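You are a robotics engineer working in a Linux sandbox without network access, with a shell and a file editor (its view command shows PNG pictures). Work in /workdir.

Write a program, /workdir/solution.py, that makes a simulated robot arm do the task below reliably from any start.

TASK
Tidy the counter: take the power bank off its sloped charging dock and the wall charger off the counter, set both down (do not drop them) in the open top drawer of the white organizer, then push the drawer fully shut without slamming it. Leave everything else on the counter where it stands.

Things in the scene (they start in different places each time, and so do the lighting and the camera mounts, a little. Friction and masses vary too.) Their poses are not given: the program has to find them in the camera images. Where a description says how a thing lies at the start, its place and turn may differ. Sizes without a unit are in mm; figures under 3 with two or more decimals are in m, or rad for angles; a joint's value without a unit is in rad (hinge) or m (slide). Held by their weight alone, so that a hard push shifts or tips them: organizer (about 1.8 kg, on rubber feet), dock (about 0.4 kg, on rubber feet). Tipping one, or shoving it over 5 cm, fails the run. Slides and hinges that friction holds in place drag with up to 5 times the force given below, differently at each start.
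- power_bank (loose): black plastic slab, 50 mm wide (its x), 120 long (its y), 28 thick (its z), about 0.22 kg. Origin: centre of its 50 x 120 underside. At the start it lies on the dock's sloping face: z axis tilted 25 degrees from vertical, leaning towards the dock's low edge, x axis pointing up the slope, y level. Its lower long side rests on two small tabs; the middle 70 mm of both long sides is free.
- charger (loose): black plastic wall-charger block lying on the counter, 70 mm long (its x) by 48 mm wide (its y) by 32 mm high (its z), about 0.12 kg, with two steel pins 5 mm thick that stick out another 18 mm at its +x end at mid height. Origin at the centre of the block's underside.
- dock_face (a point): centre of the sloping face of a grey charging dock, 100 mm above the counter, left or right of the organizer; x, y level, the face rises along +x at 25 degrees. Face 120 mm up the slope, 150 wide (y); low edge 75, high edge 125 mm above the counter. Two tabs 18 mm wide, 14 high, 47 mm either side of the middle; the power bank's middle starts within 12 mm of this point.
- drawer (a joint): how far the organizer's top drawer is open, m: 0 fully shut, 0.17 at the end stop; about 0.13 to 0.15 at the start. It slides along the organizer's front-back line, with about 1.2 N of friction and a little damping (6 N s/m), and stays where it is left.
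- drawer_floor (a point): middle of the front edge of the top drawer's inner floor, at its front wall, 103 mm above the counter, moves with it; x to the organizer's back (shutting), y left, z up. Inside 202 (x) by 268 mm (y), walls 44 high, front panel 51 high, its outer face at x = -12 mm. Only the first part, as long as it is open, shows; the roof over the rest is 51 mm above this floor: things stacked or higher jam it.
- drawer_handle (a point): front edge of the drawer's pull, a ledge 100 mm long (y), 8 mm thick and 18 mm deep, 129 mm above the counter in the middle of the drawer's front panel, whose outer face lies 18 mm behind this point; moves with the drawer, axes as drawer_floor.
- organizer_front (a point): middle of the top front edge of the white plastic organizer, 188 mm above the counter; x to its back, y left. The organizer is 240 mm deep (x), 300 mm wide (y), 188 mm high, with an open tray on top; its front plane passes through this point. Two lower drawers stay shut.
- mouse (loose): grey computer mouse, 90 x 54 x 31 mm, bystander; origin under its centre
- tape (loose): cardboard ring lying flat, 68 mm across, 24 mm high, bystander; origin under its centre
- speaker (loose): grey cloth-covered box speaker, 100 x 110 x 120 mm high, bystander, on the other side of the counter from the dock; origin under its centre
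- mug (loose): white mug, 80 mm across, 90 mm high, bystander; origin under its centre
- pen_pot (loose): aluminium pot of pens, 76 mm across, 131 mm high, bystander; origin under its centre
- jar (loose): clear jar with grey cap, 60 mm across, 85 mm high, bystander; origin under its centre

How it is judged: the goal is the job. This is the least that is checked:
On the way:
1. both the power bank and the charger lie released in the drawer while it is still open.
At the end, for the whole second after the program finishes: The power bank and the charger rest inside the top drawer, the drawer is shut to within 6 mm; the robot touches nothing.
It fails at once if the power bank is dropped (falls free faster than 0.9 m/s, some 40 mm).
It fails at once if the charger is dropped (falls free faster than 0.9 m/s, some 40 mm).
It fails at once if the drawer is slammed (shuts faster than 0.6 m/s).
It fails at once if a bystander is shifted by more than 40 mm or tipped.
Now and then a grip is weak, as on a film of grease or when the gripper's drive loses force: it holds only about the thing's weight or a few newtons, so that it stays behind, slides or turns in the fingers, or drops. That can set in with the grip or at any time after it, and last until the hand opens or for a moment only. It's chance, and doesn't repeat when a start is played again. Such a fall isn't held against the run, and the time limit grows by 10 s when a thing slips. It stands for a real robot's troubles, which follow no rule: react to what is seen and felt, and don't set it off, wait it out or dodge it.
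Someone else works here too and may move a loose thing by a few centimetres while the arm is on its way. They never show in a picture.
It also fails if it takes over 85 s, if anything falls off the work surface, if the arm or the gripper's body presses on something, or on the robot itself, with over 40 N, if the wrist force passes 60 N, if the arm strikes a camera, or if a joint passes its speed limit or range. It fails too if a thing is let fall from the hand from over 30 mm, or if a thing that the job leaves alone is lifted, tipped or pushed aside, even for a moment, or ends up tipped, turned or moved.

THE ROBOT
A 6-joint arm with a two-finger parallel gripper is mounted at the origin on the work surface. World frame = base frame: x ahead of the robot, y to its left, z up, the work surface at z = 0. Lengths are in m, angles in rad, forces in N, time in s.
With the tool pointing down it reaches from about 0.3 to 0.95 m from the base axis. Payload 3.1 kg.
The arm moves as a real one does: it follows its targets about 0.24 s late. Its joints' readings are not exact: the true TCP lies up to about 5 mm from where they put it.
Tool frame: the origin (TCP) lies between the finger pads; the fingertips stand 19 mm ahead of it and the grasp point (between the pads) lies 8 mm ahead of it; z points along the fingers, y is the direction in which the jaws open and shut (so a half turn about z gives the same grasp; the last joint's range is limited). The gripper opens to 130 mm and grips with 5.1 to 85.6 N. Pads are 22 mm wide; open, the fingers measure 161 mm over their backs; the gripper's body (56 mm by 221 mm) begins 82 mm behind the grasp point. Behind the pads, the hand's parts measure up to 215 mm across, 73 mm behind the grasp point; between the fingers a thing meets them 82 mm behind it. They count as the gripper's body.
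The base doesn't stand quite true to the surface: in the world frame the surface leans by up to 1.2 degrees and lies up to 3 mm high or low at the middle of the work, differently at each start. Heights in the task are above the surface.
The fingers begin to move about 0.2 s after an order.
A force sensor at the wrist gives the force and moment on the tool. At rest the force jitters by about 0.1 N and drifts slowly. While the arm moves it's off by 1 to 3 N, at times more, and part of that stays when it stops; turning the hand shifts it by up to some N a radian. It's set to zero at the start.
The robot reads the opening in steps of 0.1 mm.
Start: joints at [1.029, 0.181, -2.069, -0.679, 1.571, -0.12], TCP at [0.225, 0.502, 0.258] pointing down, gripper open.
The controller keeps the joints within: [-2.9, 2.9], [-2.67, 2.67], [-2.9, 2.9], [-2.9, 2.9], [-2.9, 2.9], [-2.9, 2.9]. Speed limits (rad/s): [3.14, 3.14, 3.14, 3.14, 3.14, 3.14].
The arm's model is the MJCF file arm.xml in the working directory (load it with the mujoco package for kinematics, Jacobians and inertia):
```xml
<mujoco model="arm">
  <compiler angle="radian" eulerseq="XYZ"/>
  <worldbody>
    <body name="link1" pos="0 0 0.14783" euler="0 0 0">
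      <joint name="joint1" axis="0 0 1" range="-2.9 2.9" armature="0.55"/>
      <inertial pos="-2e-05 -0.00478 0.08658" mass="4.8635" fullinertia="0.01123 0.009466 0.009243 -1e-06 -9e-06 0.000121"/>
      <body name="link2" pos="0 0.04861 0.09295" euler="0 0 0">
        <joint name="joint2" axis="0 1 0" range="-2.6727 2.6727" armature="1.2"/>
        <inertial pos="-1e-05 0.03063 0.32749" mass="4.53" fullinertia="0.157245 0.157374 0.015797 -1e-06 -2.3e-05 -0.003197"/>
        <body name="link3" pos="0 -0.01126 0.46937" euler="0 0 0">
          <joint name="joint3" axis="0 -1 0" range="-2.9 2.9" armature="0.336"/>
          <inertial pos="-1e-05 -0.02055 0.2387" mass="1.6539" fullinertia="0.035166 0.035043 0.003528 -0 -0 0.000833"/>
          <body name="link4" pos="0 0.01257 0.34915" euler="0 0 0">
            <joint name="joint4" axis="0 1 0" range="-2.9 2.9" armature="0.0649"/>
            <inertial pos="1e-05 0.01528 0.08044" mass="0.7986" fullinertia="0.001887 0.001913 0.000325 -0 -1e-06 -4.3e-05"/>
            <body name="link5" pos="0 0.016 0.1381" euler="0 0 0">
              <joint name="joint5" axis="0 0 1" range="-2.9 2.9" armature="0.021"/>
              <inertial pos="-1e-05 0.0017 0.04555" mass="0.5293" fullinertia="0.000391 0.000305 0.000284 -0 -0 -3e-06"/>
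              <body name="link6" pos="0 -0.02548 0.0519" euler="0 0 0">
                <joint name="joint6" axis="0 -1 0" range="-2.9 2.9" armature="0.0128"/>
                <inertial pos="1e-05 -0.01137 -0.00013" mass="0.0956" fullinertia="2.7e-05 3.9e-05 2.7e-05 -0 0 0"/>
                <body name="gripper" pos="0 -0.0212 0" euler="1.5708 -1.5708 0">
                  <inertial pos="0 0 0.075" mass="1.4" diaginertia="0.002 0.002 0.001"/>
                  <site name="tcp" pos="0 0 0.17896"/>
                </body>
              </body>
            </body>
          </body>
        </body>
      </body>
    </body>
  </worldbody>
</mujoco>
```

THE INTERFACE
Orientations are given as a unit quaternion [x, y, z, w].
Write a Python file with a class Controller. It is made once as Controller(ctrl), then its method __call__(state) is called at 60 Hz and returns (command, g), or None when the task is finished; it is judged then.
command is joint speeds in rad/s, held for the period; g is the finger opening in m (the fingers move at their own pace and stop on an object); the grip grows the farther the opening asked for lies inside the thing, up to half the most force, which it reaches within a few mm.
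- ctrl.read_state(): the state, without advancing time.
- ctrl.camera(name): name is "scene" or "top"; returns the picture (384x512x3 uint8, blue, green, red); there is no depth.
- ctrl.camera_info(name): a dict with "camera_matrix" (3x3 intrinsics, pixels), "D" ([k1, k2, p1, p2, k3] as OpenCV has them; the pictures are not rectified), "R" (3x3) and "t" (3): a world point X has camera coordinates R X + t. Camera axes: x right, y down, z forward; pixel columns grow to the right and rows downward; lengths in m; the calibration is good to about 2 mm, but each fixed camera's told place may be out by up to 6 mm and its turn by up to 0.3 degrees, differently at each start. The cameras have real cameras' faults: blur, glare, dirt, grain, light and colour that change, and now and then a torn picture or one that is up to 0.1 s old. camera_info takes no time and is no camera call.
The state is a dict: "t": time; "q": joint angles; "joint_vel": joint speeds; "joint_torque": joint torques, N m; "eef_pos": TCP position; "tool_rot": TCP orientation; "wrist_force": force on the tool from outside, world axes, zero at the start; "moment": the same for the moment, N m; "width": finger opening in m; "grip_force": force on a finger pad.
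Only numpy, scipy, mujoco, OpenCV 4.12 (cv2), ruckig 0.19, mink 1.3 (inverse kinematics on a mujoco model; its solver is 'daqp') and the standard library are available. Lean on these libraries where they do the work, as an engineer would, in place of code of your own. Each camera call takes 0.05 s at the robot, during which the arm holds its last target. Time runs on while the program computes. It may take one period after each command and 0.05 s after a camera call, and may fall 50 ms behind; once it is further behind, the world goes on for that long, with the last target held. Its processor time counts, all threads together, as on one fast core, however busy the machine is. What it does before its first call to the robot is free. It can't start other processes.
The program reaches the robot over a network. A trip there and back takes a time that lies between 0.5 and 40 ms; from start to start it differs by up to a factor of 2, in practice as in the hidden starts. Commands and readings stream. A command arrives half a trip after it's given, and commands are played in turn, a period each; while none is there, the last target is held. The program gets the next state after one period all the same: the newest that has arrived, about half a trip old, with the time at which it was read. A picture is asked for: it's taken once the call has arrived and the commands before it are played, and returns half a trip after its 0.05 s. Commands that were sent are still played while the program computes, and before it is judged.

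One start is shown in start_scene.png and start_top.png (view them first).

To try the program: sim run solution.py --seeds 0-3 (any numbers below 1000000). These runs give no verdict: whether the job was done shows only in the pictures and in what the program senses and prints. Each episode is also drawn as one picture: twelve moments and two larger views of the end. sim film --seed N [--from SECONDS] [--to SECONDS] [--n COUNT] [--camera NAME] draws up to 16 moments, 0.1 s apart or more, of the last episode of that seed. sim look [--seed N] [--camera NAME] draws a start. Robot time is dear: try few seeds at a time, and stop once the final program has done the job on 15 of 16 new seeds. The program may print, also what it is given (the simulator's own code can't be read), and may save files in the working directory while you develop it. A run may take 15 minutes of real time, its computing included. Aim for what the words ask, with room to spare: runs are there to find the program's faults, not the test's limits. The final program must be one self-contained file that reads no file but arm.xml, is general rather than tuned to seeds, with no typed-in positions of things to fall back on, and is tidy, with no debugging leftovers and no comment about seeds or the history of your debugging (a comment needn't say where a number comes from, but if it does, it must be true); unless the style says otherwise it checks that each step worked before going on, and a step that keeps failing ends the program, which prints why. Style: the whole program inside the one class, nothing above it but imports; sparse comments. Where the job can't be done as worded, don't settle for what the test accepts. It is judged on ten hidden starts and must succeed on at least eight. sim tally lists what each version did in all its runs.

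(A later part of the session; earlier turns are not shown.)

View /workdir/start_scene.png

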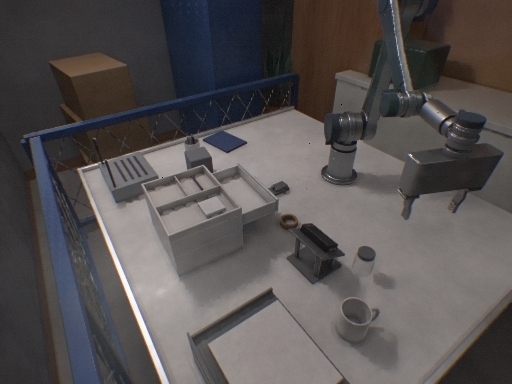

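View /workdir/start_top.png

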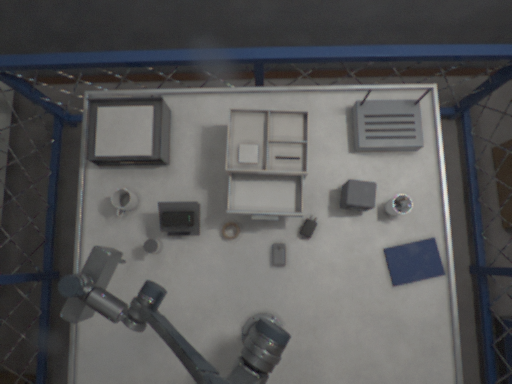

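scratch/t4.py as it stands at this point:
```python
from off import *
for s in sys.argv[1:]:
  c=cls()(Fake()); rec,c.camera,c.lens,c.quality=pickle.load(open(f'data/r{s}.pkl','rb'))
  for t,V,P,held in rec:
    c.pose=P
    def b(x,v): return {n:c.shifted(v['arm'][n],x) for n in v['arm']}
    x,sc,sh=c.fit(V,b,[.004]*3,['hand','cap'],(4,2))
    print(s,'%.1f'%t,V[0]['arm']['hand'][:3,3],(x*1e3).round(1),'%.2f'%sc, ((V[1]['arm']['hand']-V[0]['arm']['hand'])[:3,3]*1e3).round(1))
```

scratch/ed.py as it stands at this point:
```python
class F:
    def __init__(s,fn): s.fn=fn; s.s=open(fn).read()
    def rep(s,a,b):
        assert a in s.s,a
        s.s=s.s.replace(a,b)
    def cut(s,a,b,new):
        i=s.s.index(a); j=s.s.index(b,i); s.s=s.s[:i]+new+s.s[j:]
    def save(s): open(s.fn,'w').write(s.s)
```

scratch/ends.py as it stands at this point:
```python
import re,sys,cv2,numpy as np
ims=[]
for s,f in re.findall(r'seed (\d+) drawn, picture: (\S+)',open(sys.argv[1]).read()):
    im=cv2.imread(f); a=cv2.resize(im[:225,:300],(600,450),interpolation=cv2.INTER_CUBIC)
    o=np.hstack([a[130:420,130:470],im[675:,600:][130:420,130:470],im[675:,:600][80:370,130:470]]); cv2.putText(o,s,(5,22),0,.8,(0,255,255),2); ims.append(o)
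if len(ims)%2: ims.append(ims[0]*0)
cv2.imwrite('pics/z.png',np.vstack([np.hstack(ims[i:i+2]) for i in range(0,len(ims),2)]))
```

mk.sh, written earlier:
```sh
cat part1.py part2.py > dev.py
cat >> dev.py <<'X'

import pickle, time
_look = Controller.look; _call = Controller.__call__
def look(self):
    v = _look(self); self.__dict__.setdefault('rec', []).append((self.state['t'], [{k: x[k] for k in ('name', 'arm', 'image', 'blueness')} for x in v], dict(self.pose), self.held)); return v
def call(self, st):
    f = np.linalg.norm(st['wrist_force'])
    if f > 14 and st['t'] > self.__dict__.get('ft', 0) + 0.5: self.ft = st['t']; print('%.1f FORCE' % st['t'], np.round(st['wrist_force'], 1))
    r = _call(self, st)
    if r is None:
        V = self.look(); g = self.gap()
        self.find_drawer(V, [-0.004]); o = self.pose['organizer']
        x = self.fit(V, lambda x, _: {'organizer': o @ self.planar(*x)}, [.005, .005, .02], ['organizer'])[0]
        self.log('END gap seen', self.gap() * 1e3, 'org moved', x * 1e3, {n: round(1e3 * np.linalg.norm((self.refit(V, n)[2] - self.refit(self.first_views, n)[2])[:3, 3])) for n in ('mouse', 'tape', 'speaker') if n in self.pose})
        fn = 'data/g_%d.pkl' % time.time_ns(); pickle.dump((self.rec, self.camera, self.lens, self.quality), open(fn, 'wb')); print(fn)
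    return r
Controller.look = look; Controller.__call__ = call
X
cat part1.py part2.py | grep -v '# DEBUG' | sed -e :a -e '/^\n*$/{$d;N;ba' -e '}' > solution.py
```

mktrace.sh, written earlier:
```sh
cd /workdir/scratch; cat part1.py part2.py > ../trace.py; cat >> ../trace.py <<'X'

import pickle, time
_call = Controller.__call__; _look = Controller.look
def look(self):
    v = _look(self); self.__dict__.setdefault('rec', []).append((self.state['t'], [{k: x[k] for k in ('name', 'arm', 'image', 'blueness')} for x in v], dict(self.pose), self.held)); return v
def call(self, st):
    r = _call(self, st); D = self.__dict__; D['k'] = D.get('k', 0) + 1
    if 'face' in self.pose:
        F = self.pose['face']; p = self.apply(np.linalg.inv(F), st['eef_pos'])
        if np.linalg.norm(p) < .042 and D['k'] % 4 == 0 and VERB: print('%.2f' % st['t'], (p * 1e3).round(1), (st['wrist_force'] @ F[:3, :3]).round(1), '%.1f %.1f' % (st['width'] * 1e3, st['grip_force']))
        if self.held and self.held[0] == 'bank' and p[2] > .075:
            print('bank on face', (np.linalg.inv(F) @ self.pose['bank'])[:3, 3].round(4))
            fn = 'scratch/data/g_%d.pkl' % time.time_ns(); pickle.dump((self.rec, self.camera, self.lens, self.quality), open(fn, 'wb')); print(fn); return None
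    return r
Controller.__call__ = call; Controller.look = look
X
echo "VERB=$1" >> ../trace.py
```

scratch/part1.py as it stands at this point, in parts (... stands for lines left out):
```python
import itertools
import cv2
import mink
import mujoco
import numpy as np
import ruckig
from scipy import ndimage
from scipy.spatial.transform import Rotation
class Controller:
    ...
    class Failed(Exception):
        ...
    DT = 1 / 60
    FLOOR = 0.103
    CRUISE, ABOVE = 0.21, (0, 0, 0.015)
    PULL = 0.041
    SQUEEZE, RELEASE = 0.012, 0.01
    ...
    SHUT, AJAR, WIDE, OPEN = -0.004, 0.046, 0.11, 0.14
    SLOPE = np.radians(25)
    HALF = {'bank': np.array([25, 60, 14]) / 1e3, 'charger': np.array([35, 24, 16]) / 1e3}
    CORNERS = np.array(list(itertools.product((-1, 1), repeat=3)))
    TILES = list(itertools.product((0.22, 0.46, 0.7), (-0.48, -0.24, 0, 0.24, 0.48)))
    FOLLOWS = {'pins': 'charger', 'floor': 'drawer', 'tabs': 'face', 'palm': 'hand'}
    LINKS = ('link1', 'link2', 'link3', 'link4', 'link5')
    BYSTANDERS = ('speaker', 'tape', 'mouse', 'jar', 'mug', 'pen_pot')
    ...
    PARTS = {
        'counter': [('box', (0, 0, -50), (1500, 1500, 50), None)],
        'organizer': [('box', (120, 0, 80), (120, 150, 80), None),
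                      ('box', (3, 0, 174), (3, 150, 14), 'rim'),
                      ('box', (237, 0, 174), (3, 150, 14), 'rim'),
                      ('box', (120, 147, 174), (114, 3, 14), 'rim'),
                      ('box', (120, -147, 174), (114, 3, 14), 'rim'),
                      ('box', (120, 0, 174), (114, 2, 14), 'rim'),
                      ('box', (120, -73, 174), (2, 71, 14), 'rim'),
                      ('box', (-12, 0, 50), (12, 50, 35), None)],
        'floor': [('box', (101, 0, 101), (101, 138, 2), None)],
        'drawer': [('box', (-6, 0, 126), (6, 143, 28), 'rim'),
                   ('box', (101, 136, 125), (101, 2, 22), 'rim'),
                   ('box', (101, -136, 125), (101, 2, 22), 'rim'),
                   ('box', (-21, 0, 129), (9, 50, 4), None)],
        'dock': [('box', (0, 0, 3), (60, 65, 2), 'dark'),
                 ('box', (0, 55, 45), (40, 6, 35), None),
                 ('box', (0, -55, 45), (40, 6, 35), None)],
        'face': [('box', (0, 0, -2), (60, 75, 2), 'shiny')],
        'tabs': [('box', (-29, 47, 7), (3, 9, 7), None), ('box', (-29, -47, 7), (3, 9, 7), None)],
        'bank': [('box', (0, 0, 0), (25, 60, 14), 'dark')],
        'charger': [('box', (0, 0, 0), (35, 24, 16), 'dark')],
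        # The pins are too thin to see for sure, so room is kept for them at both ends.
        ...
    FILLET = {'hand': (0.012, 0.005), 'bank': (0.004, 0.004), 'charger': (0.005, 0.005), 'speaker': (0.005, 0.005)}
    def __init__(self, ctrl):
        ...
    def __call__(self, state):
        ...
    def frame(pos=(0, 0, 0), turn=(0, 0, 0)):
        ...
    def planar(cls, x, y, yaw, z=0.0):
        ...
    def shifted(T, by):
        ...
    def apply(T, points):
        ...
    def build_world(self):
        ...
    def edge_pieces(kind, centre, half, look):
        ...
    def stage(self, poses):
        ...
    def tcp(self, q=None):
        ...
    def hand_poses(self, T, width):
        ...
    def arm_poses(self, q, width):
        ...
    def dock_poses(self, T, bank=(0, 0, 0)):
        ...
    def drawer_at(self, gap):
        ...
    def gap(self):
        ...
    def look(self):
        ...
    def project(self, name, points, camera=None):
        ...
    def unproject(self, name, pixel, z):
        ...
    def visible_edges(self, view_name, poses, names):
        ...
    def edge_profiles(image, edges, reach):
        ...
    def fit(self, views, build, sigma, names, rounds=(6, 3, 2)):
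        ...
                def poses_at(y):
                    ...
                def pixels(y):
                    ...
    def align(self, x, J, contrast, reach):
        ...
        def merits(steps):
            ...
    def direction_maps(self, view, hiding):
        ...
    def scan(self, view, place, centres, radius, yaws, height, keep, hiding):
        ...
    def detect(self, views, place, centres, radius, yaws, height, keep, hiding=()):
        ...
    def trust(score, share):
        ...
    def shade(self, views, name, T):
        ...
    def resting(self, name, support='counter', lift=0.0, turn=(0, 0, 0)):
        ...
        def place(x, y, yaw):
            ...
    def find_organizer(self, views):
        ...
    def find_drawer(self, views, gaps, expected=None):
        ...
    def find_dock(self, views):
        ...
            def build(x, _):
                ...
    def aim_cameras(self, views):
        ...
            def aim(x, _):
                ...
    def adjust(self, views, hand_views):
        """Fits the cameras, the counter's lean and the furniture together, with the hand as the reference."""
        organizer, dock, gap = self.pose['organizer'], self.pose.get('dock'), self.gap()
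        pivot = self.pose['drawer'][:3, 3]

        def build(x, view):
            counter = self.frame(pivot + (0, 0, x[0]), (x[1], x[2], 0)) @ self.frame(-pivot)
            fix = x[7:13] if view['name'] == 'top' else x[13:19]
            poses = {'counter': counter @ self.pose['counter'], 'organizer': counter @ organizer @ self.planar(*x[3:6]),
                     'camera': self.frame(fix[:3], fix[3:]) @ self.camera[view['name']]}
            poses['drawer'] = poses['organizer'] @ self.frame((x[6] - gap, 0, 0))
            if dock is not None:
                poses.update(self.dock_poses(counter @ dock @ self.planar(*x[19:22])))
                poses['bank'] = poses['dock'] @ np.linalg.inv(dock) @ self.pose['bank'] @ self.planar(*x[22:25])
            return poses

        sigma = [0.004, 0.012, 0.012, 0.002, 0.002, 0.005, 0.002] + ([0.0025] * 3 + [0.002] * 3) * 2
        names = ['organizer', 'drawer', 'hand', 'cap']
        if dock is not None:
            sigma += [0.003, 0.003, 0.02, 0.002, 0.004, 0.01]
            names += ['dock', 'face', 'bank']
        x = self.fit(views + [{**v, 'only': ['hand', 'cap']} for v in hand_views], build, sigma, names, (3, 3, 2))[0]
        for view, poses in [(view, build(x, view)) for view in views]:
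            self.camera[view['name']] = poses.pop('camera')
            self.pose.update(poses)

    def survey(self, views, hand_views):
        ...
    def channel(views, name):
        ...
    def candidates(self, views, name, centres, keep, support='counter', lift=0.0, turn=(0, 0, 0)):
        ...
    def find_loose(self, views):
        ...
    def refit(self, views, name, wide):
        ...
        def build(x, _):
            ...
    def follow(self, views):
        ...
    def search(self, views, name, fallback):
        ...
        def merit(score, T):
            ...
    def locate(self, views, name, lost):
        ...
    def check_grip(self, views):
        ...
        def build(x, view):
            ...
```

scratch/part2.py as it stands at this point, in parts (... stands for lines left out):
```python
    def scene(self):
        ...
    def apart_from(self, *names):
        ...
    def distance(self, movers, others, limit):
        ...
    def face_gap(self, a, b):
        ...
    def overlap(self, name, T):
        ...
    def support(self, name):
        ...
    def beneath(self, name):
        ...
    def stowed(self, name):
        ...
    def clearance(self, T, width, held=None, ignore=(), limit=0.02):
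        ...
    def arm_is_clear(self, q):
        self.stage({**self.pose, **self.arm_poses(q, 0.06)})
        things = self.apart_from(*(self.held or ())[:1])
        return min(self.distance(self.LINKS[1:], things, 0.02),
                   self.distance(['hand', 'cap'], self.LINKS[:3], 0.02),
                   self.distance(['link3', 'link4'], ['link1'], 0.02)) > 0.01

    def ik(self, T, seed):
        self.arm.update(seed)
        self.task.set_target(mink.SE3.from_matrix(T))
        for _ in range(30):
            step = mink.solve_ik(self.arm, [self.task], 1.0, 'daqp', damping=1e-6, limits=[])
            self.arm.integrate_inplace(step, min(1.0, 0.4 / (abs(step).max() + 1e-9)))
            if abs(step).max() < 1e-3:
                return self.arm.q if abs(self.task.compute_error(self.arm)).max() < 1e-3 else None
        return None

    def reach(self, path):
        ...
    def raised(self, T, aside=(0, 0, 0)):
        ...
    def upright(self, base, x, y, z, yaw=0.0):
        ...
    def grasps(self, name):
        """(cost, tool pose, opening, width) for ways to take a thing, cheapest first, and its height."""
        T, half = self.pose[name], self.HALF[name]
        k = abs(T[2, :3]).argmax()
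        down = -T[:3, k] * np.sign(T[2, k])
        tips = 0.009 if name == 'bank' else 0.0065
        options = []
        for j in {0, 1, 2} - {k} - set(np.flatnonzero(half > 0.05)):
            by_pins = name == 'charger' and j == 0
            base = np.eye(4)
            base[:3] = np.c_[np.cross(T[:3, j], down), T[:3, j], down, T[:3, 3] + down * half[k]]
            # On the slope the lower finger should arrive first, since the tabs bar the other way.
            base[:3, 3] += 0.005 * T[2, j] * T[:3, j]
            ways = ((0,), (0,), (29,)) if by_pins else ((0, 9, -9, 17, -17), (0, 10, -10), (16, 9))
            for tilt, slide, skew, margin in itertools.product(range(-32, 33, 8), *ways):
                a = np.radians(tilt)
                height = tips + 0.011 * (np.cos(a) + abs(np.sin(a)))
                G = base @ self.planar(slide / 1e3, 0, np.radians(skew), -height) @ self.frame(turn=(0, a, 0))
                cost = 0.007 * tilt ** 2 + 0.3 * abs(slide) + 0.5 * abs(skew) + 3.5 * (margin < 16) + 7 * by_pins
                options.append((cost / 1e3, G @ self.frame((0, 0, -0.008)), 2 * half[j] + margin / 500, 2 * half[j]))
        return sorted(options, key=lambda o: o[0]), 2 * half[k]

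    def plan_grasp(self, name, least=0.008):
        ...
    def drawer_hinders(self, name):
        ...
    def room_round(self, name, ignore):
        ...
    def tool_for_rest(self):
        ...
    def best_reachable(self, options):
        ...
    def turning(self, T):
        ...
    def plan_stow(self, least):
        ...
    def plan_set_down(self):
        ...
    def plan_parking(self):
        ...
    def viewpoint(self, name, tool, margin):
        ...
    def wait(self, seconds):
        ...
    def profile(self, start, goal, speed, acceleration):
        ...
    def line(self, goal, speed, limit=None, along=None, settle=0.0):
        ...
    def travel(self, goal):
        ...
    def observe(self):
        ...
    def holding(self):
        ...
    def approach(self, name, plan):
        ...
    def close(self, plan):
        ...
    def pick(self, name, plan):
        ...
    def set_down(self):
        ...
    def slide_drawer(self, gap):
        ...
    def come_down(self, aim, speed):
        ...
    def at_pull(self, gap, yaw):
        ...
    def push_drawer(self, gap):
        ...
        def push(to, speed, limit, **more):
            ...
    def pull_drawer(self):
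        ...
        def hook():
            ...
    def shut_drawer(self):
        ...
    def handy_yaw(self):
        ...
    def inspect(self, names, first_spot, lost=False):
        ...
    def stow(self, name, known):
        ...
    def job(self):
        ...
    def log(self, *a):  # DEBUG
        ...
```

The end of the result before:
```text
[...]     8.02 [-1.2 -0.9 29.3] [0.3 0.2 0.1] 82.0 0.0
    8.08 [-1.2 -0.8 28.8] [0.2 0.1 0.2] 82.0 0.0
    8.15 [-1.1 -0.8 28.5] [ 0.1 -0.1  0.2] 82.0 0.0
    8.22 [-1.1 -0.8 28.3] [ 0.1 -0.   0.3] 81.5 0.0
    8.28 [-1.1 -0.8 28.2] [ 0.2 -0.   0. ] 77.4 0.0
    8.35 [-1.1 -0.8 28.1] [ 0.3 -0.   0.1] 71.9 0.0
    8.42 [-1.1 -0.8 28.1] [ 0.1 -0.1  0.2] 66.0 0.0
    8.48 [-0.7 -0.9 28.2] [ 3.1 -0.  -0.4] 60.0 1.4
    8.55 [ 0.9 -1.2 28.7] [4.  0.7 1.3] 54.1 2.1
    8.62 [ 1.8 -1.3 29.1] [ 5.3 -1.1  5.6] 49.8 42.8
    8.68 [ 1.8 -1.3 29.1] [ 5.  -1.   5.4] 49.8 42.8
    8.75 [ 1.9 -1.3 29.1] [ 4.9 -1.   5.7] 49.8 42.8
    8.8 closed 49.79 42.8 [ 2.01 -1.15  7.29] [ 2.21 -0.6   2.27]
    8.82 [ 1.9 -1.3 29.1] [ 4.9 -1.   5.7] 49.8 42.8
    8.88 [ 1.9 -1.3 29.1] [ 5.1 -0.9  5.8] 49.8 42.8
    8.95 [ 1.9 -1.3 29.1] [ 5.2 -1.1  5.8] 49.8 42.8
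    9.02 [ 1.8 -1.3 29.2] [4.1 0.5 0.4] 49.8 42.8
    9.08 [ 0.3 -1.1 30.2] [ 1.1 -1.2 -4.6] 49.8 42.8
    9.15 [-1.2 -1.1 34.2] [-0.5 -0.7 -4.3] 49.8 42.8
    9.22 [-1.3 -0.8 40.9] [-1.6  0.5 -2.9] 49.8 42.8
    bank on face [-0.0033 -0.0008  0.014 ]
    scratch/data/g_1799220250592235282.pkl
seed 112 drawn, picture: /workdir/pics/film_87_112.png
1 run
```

```bash
cd /workdir/scratch; python t4.py 105 112; python - <<'E'
from ed import F
f=F('part1.py')
f.rep("sigma += [0.003, 0.003, 0.02, 0.002, 0.004, 0.01]","sigma += [0.003, 0.003, 0.02, 0.0005, 0.004, 0.01]")
f.save()
f=F('part2.py')
f.rep("""            # On the slope the lower finger should arrive first, since the tabs bar the other way.
            base[:3, 3] += 0.005 * T[2, j] * T[:3, j]
""","""            # On the slope the lower finger must arrive first: the upper one would drag the dock by its tabs.
            uphill = 0.022 * T[2, j]
            base[:3, 3] += uphill * T[:3, j]
""")
f.rep("""                options.append((cost / 1e3, G @ self.frame((0, 0, -0.008)), 2 * half[j] + margin / 500, 2 * half[j]))""","""                opening = 2 * (half[j] + margin / 1e3) + abs(uphill)
                options.append((cost / 1e3, G @ self.frame((0, 0, -0.008)), opening, 2 * half[j]))""")
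f.rep("def ik(self, T, seed):\n        self.arm.update(seed)","def ik(self, T, guess):\n        self.arm.update(guess)")
f.save()
E
sh mk.sh; sh mktrace.sh 1; cd ..; for s in 105 112 104 114 100; do sim run trace.py --seeds $s-$s; done | grep -v " 9[01].[0-9] 0.0$" | grep -v -E "drawn|1 run|pkl|printed| (8|7)[0-9].[0-9] 0.0$"; sim tally | tail -2
```

```text
seed 105: ran (11.27 s, 1.62 s of it while the program computed)
  peaks (forces smoothed over 0.04 s; joint_speed as a share of its limit): {'wrist_N': 3.98, 'joint_speed': 0.54}
    3.9 survey 0.133 {'bank': (0.61), 'charger': (0.77)} [0.57, 0.32, 0.32, 0.28, 0.19] []
    3.9 pick bank (20.0, 0.0, (0, 0), (23.77), 50) [0.434 0.44  0.112]
    6.6 hover 0.634 0.9
    8.70 [ 8.7  0.8 28.1] [-0.7 -0.   0. ] 67.4 0.0
    8.77 [ 8.7  0.8 28. ] [-0.7  0.   0.1] 61.5 0.0
    8.83 [ 8.3  1.  28. ] [-3.5  0.5  1.3] 55.5 1.1
    8.90 [ 8.5  1.  28.1] [-0.6 -0.2  1.4] 49.9 43.1
    8.97 [ 8.5  1.  28.1] [-1.8  0.6  0.9] 49.9 42.7
    9.03 [ 8.5  1.  28.1] [-2.   0.6  1. ] 49.9 42.7
    9.1 closed 49.9 42.66 [-2.13  0.32  0.28] [-0.205  0.22  -0.025]
    9.10 [ 8.5  1.  28.1] [-1.8  0.4  1.1] 49.9 42.7
    9.17 [ 8.5  1.  28.1] [-1.7  0.5  1.2] 49.9 42.7
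    9.23 [ 8.5  1.  28.1] [-2.1  0.5  1.2] 49.9 42.7
    9.30 [ 8.5  1.  28.1] [-1.8  0.7  0.5] 49.9 42.7
    9.37 [ 8.8  0.6 29.1] [-1.   0.3 -4.1] 49.9 42.6
    9.43 [10.2 -0.1 33.2] [-0.2  1.5 -4.2] 49.9 42.6
    9.50 [10.9 -0.6 39.4] [-0.8 -1.3 -3. ] 49.9 42.6
    bank on face [-0.0002  0.0007  0.014 ]
seed 112: ran (11.15 s, 1.59 s of it while the program computed)
  peaks (forces smoothed over 0.04 s; joint_speed as a share of its limit): {'wrist_N': 4.13, 'joint_speed': 0.53}
    3.9 survey 0.127 {'bank': (0.58), 'charger': (0.78)} [0.51, 0.51, 0.25, 0.24, 0.18] []
    3.9 pick bank (20.0, 0.0, (0, 0), (25.31), 50) [0.535 0.392 0.102]
    6.5 hover 0.561 0.867
    8.58 [ 8.9 -0.2 28.1] [ 0.3 -0.2  0.2] 67.9 0.0
    8.65 [ 8.9 -0.2 28. ] [ 0.3 -0.1  0.1] 62.0 0.0
    8.72 [ 8.7 -0.1 28. ] [-2.3 -0.6  1.7] 55.9 1.1
    8.78 [ 8.2  0.5 28.1] [-1.6  0.8 -1.6] 50.0 6.4
    8.85 [ 8.1  0.6 28.1] [-1.1 -0.1 -0. ] 49.8 42.7
    8.92 [ 8.1  0.6 28.1] [-1.1  0.  -0.1] 49.8 42.7
    9.0 closed 49.79 42.71 [-1.001  0.102 -0.628] [-0.724  0.879 -0.265]
    8.98 [ 8.1  0.6 28.1] [-1.2  0.  -0.2] 49.8 42.7
    9.05 [ 8.1  0.6 28.1] [-1.3  0.2 -0.2] 49.8 42.7
    9.12 [ 8.1  0.6 28.1] [-1.1  0.1 -0.1] 49.8 42.7
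    9.18 [ 8.1  0.6 28.1] [-1.1  0.1 -0.4] 49.8 42.7
    9.25 [ 8.7  0.2 29.1] [-1.5  1.3 -4.9] 49.8 42.7
    9.32 [10.6 -1.7 32.9] [ 0.9 -1.2 -4.6] 49.8 42.7
    9.38 [10.7 -1.5 39.3] [-1.6  1.  -2.1] 49.8 42.7
    bank on face [-0.0005 -0.0002  0.014 ]
seed 104: ran (11.1 s, 1.58 s of it while the program computed)
  peaks (forces smoothed over 0.04 s; joint_speed as a share of its limit): {'wrist_N': 3.85, 'joint_speed': 0.54}
    3.9 survey 0.134 {'bank': (0.82), 'charger': (0.78)} [0.59, 0.59, 0.34, 0.25, 0.21] []
    3.9 pick bank (20.0, 0.0, (0, 0), (23.89), 50) [0.527 0.397 0.116]
    6.4 hover 0.862 0.933
    8.52 [ 8.5  0.7 28.1] [-0.   0.1  0.3] 67.5 0.0
    8.58 [ 8.2  0.9 28. ] [-1.8  0.7  1.3] 61.5 1.0
    8.65 [ 8.2  0.9 28. ] [-2.5  0.6  1.9] 55.5 1.1
    8.72 [ 8.3  0.8 28.1] [-2.  -1.3  3. ] 49.9 42.5
    8.78 [ 8.3  0.9 28.1] [-1.1  0.1  1. ] 49.8 42.7
    8.85 [ 8.3  0.9 28.1] [-1.2  0.1  1.3] 49.8 42.7
    8.9 closed 49.79 42.75 [-1.572 -0.008  0.585] [-0.211  0.241 -0.026]
    8.92 [ 8.3  0.9 28.1] [-1.2  0.   1.2] 49.8 42.7
    8.98 [ 8.3  0.8 28.1] [-1.1  0.3  1.1] 49.8 42.7
    9.05 [ 8.3  0.9 28.1] [-1.1  0.2  1.2] 49.8 42.7
    9.12 [ 8.3  0.8 28.1] [-1.1  0.2  0.8] 49.8 42.7
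    9.18 [ 8.6  0.6 29.2] [-0.7 -0.2 -3.9] 49.8 42.7
    9.25 [ 9.2  0.3 33.4] [ 0.2  0.3 -3.7] 49.8 42.7
    9.32 [ 9.6 -0.  39.8] [-0.2  0.8 -1.5] 49.8 42.7
    bank on face [-0.0004  0.0006  0.014 ]
seed 114: ran (10.97 s, 1.53 s of it while the program computed)
  peaks (forces smoothed over 0.04 s; joint_speed as a share of its limit): {'wrist_N': 3.94, 'joint_speed': 0.53}
    3.9 survey 0.136 {'bank': (0.77), 'charger': (0.79)} [0.67, 0.67, 0.36, 0.32, 0.16] []
    3.9 pick bank (19.57, 0.0, (0, 0), (24.90), 50) [ 0.529 -0.374  0.114]
    6.3 hover 0.684 0.7
    8.39 [ 9.1  7.7 28. ] [-3.3  1.6  1.2] 67.8 0.9
    8.46 [ 9.1  7.7 28. ] [-2.7  0.7  1.5] 61.9 0.9
    8.53 [ 9.1  7.6 28. ] [-2.9 -0.2  1.1] 55.8 0.9
    8.59 [ 9.1  7.6 28. ] [-2.9 -1.3  0.6] 49.9 16.9
    8.66 [ 9.2  7.6 28. ] [-2.2 -0.   1.3] 49.8 42.7
    8.72 [ 9.2  7.6 28. ] [-2.4  0.2  1.3] 49.8 42.7
    8.8 closed 49.79 42.74 [-2.61 -0.28  0.13] [-0.195 -0.216 -0.055]
    8.79 [ 9.2  7.6 28. ] [-2.3  0.1  1.2] 49.8 42.7
    8.86 [ 9.2  7.6 28. ] [-2.1  0.2  1.2] 49.8 42.7
    8.93 [ 9.2  7.6 28. ] [-2.3  0.2  1.2] 49.8 42.7
    8.99 [ 9.2  7.6 28.1] [-2.1 -0.1  0.6] 49.8 42.7
    9.06 [ 9.3  8.  29.1] [-2.4 -0.1 -3.7] 49.8 42.7
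    9.12 [10.5  8.2 33.4] [-1.6  0.2 -2.7] 49.8 42.7
    bank on face [0.0001 0.0078 0.014 ]
seed 100: ran (25.65 s, 1.91 s of it while the program computed)
  peaks (forces smoothed over 0.04 s; joint_speed as a share of its limit): {'wrist_N': 5.38, 'joint_speed': 0.69}
    3.9 survey 0.146 {'bank': (0.79), 'charger': (0.81)} [0.63, 0.31, 0.27, 0.22, 0.11] []
    3.9 pick charger (20.0, 7.0, (0, 0), (0.82), 70) [0.4   0.231 0.017]
    6.8 hover 0.57 0.682
    9.6 closed 87.05 42.79 [-1.09   0.347  1.283] [-0.153  0.463  0.063]
    10.9 lifted 87.05 42.79
    10.9 goal 15.48 [ 0.    -1.    -0.     0.073  0.054  0.128]
    12.5 in hand 0.79 0.839 0.591 [ -0.42   5.19   0.32 108.76]
    15.0 contact [-1.66  0.44  2.84] to go [ -0.26   0.1  -23.04]
    15.1 down True 3.34 87.05 42.79
    18.7 refit bank 0.811 0.795 1.0 [ 0.069 -0.45   0.016] -0.72
    18.7 pick bank (20.0, 0.0, (0, 0), (24.17), 50) [ 0.454 -0.255  0.113]
    21.0 hover 0.819 0.967
    23.07 [ 8.5  0.1 28. ] [-3.6  1.3  1.5] 67.6 1.1
    23.13 [ 8.5  0.1 28. ] [-2.5  1.2  1.8] 61.6 1.0
    23.20 [ 8.6  0.1 28. ] [-2.4  0.9  1.5] 55.6 1.0
    23.27 [ 8.6  0.1 28. ] [-1.1  1.3  1.4] 49.8 37.6
    23.33 [ 8.6  0.1 28. ] [-1.4  1.   1.3] 49.8 42.8
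    23.40 [ 8.6  0.1 28. ] [-1.4  1.   1.5] 49.8 42.8
    23.5 closed 49.79 42.79 [-2.11  0.8   0.82] [-0.196 -0.209 -0.061]
    23.47 [ 8.6  0.1 28. ] [-1.5  0.9  1.6] 49.8 42.8
    23.53 [ 8.6  0.1 28. ] [-1.4  0.9  1.5] 49.8 42.8
    23.60 [ 8.6  0.1 28. ] [-1.5  1.   1.6] 49.8 42.8
    23.67 [ 8.6  0.1 28.1] [-1.4  0.2 -2.6] 49.8 42.8
    23.73 [ 8.8  0.3 29.5] [-1.2  0.9 -3.5] 49.8 42.8
    23.80 [ 9.4  0.  34. ] [-1.   1.7 -3.3] 49.8 42.8
    23.87 [ 9.7 -0.2 40.3] [-1.1  1.8 -2.9] 49.8 42.8
    bank on face [-0.0002  0.0003  0.014 ]
version 10, trace.py: 2 runs, on seeds 105,112; peak wrist force 7 N, highest fall 0 mm, largest shift of a thing to be left alone 7 mm
version 11, trace.py: 5 runs, on seeds 100,104-105,112,114; peak wrist force 5 N, highest fall 0 mm, largest shift of a thing to be left alone 0 mm
Traceback (most recent call last):
  File "/workdir/scratch/t4.py", line 3, in <module>
    c=cls()(Fake()); rec,c.camera,c.lens,c.quality=pickle.load(open(f'data/r{s}.pkl','rb'))
  File "sol", line 92, in __init__
ValueError: ParseXML: Error opening file 'arm.xml'
```

```bash
cd /workdir; mv trace.py scratch/; cp scratch/solution.py solution.py; grep -n "dbg\|self.log\|seed\|DEBUG" solution.py; sim run solution.py --seeds 200-207 | tee scratch/f1.log | grep -v -E "drawn|printed"; sim tally | tail -1
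```

```text
seed 200: ran (39.61 s, 2.12 s of it while the program computed)
  peaks (forces smoothed over 0.04 s; joint_speed as a share of its limit): {'wrist_N': 14.07, 'joint_speed': 0.74}
    The power bank and the charger are in the drawer, and it is shut.
seed 201: ran (39.37 s, 2.01 s of it while the program computed)
  peaks (forces smoothed over 0.04 s; joint_speed as a share of its limit): {'wrist_N': 16.0, 'joint_speed': 0.55}
    The power bank and the charger are in the drawer, and it is shut.
seed 202: ran (40.15 s, 2.07 s of it while the program computed)
  peaks (forces smoothed over 0.04 s; joint_speed as a share of its limit): {'wrist_N': 13.07, 'joint_speed': 0.77}
    The power bank and the charger are in the drawer, and it is shut.
seed 203: ran (38.88 s, 2.0 s of it while the program computed)
  peaks (forces smoothed over 0.04 s; joint_speed as a share of its limit): {'wrist_N': 14.12, 'joint_speed': 0.54}
    The power bank and the charger are in the drawer, and it is shut.
seed 204: ran (43.03 s, 2.7 s of it while the program computed)
  peaks (forces smoothed over 0.04 s; joint_speed as a share of its limit): {'wrist_N': 15.09, 'joint_speed': 0.75}
    The power bank and the charger are in the drawer, and it is shut.
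seed 205: ran (40.83 s, 2.79 s of it while the program computed)
  peaks (forces smoothed over 0.04 s; joint_speed as a share of its limit): {'wrist_N': 11.93, 'joint_speed': 0.76}; upsets: ['organizer was moved 21 mm at 27.2 s']
    The power bank and the charger are in the drawer, and it is shut.
seed 206: ran (38.37 s, 2.07 s of it while the program computed)
  peaks (forces smoothed over 0.04 s; joint_speed as a share of its limit): {'wrist_N': 9.38, 'joint_speed': 0.66}; upsets: ['organizer was moved 22 mm at 35.1 s']
    The power bank and the charger are in the drawer, and it is shut.
seed 207: ran (39.63 s, 2.38 s of it while the program computed)
  peaks (forces smoothed over 0.04 s; joint_speed as a share of its limit): {'wrist_N': 14.06, 'joint_speed': 0.75}; upsets: ['organizer was moved 16 mm at 10.8 s']
    The power bank and the charger are in the drawer, and it is shut.
8 run
version 12, solution.py as it stands: 8 runs, on seeds 200-207; peak wrist force 16 N, highest fall 5 mm, largest shift of a thing to be left alone 0 mm
```

```bash
cd /workdir; sim run solution.py --seeds 208-215 | tee scratch/f2.log | grep -v -E "drawn|printed"; sim tally | tail -1; cat scratch/f1.log scratch/f2.log > scratch/f.log; python scratch/ends.py scratch/f.log
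```

View /workdir/pics/z.png

```text
seed 208: ran (42.56 s, 2.52 s of it while the program computed)
  peaks (forces smoothed over 0.04 s; joint_speed as a share of its limit): {'wrist_N': 14.43, 'joint_speed': 0.77}
    The power bank and the charger are in the drawer, and it is shut.
seed 209: ran (40.17 s, 2.82 s of it while the program computed)
  peaks (forces smoothed over 0.04 s; joint_speed as a share of its limit): {'wrist_N': 13.66, 'joint_speed': 0.74}
    The power bank and the charger are in the drawer, and it is shut.
seed 210: ran (41.27 s, 2.12 s of it while the program computed)
  peaks (forces smoothed over 0.04 s; joint_speed as a share of its limit): {'wrist_N': 12.45, 'joint_speed': 0.63}; upsets: ['organizer was moved 23 mm at 28.8 s']
    The power bank and the charger are in the drawer, and it is shut.
seed 211: ran (49.16 s, 2.42 s of it while the program computed)
  peaks (forces smoothed over 0.04 s; joint_speed as a share of its limit): {'wrist_N': 17.05, 'joint_speed': 0.75}; upsets: ['organizer was moved 22 mm at 37.0 s']
    The power bank and the charger are in the drawer, and it is shut.
seed 212: ran (39.99 s, 2.08 s of it while the program computed)
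  peaks (forces smoothed over 0.04 s; joint_speed as a share of its limit): {'wrist_N': 16.95, 'joint_speed': 0.75}
    The power bank and the charger are in the drawer, and it is shut.
seed 213: ran (39.42 s, 2.08 s of it while the program computed)
  peaks (forces smoothed over 0.04 s; joint_speed as a share of its limit): {'wrist_N': 16.28, 'joint_speed': 0.77}
    The power bank and the charger are in the drawer, and it is shut.
seed 214: ran (38.68 s, 2.09 s of it while the program computed)
  peaks (forces smoothed over 0.04 s; joint_speed as a share of its limit): {'wrist_N': 13.98, 'joint_speed': 0.76}; upsets: ['organizer was moved 24 mm at 12.9 s']
    The power bank and the charger are in the drawer, and it is shut.
seed 215: ran (39.84 s, 2.53 s of it while the program computed)
  peaks (forces smoothed over 0.04 s; joint_speed as a share of its limit): {'wrist_N': 19.33, 'joint_speed': 0.76}; upsets: ['organizer was moved 25 mm at 12.7 s']
    The power bank and the charger are in the drawer, and it is shut.
8 run
version 12, solution.py as it stands: 16 runs, on seeds 200-215; peak wrist force 19 N, highest fall 5 mm, largest shift of a thing to be left alone 0 mm
```

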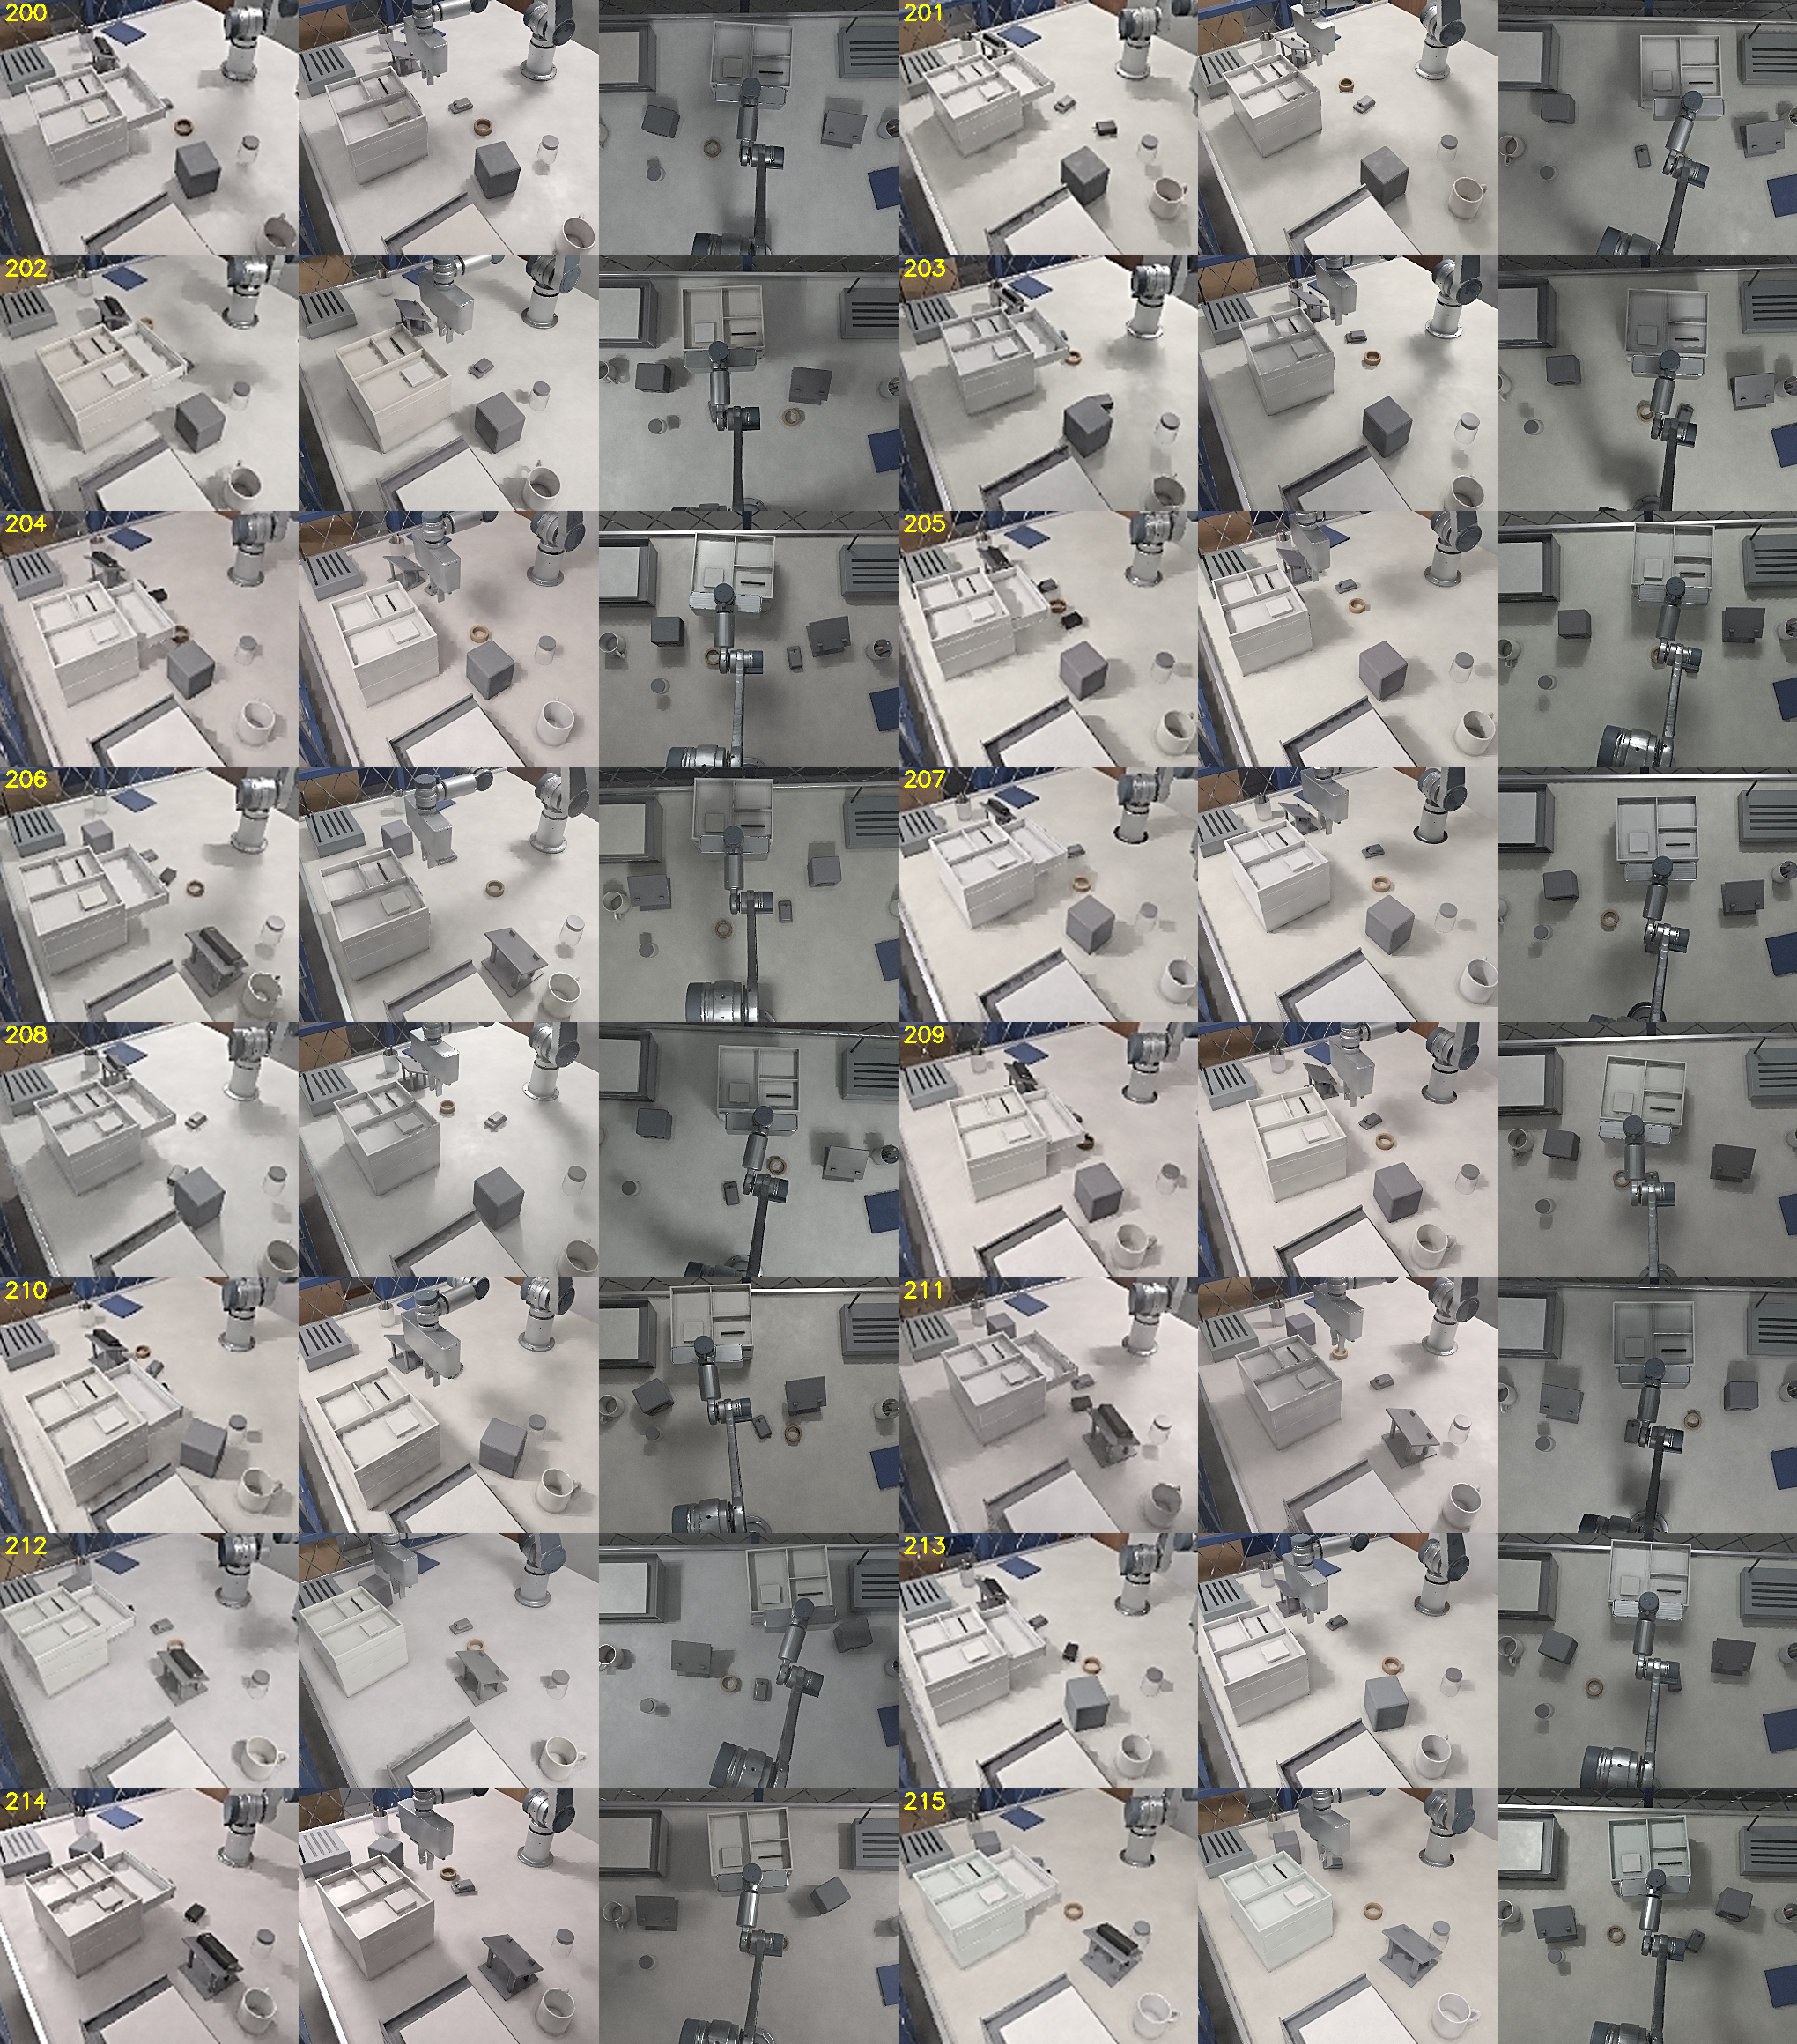

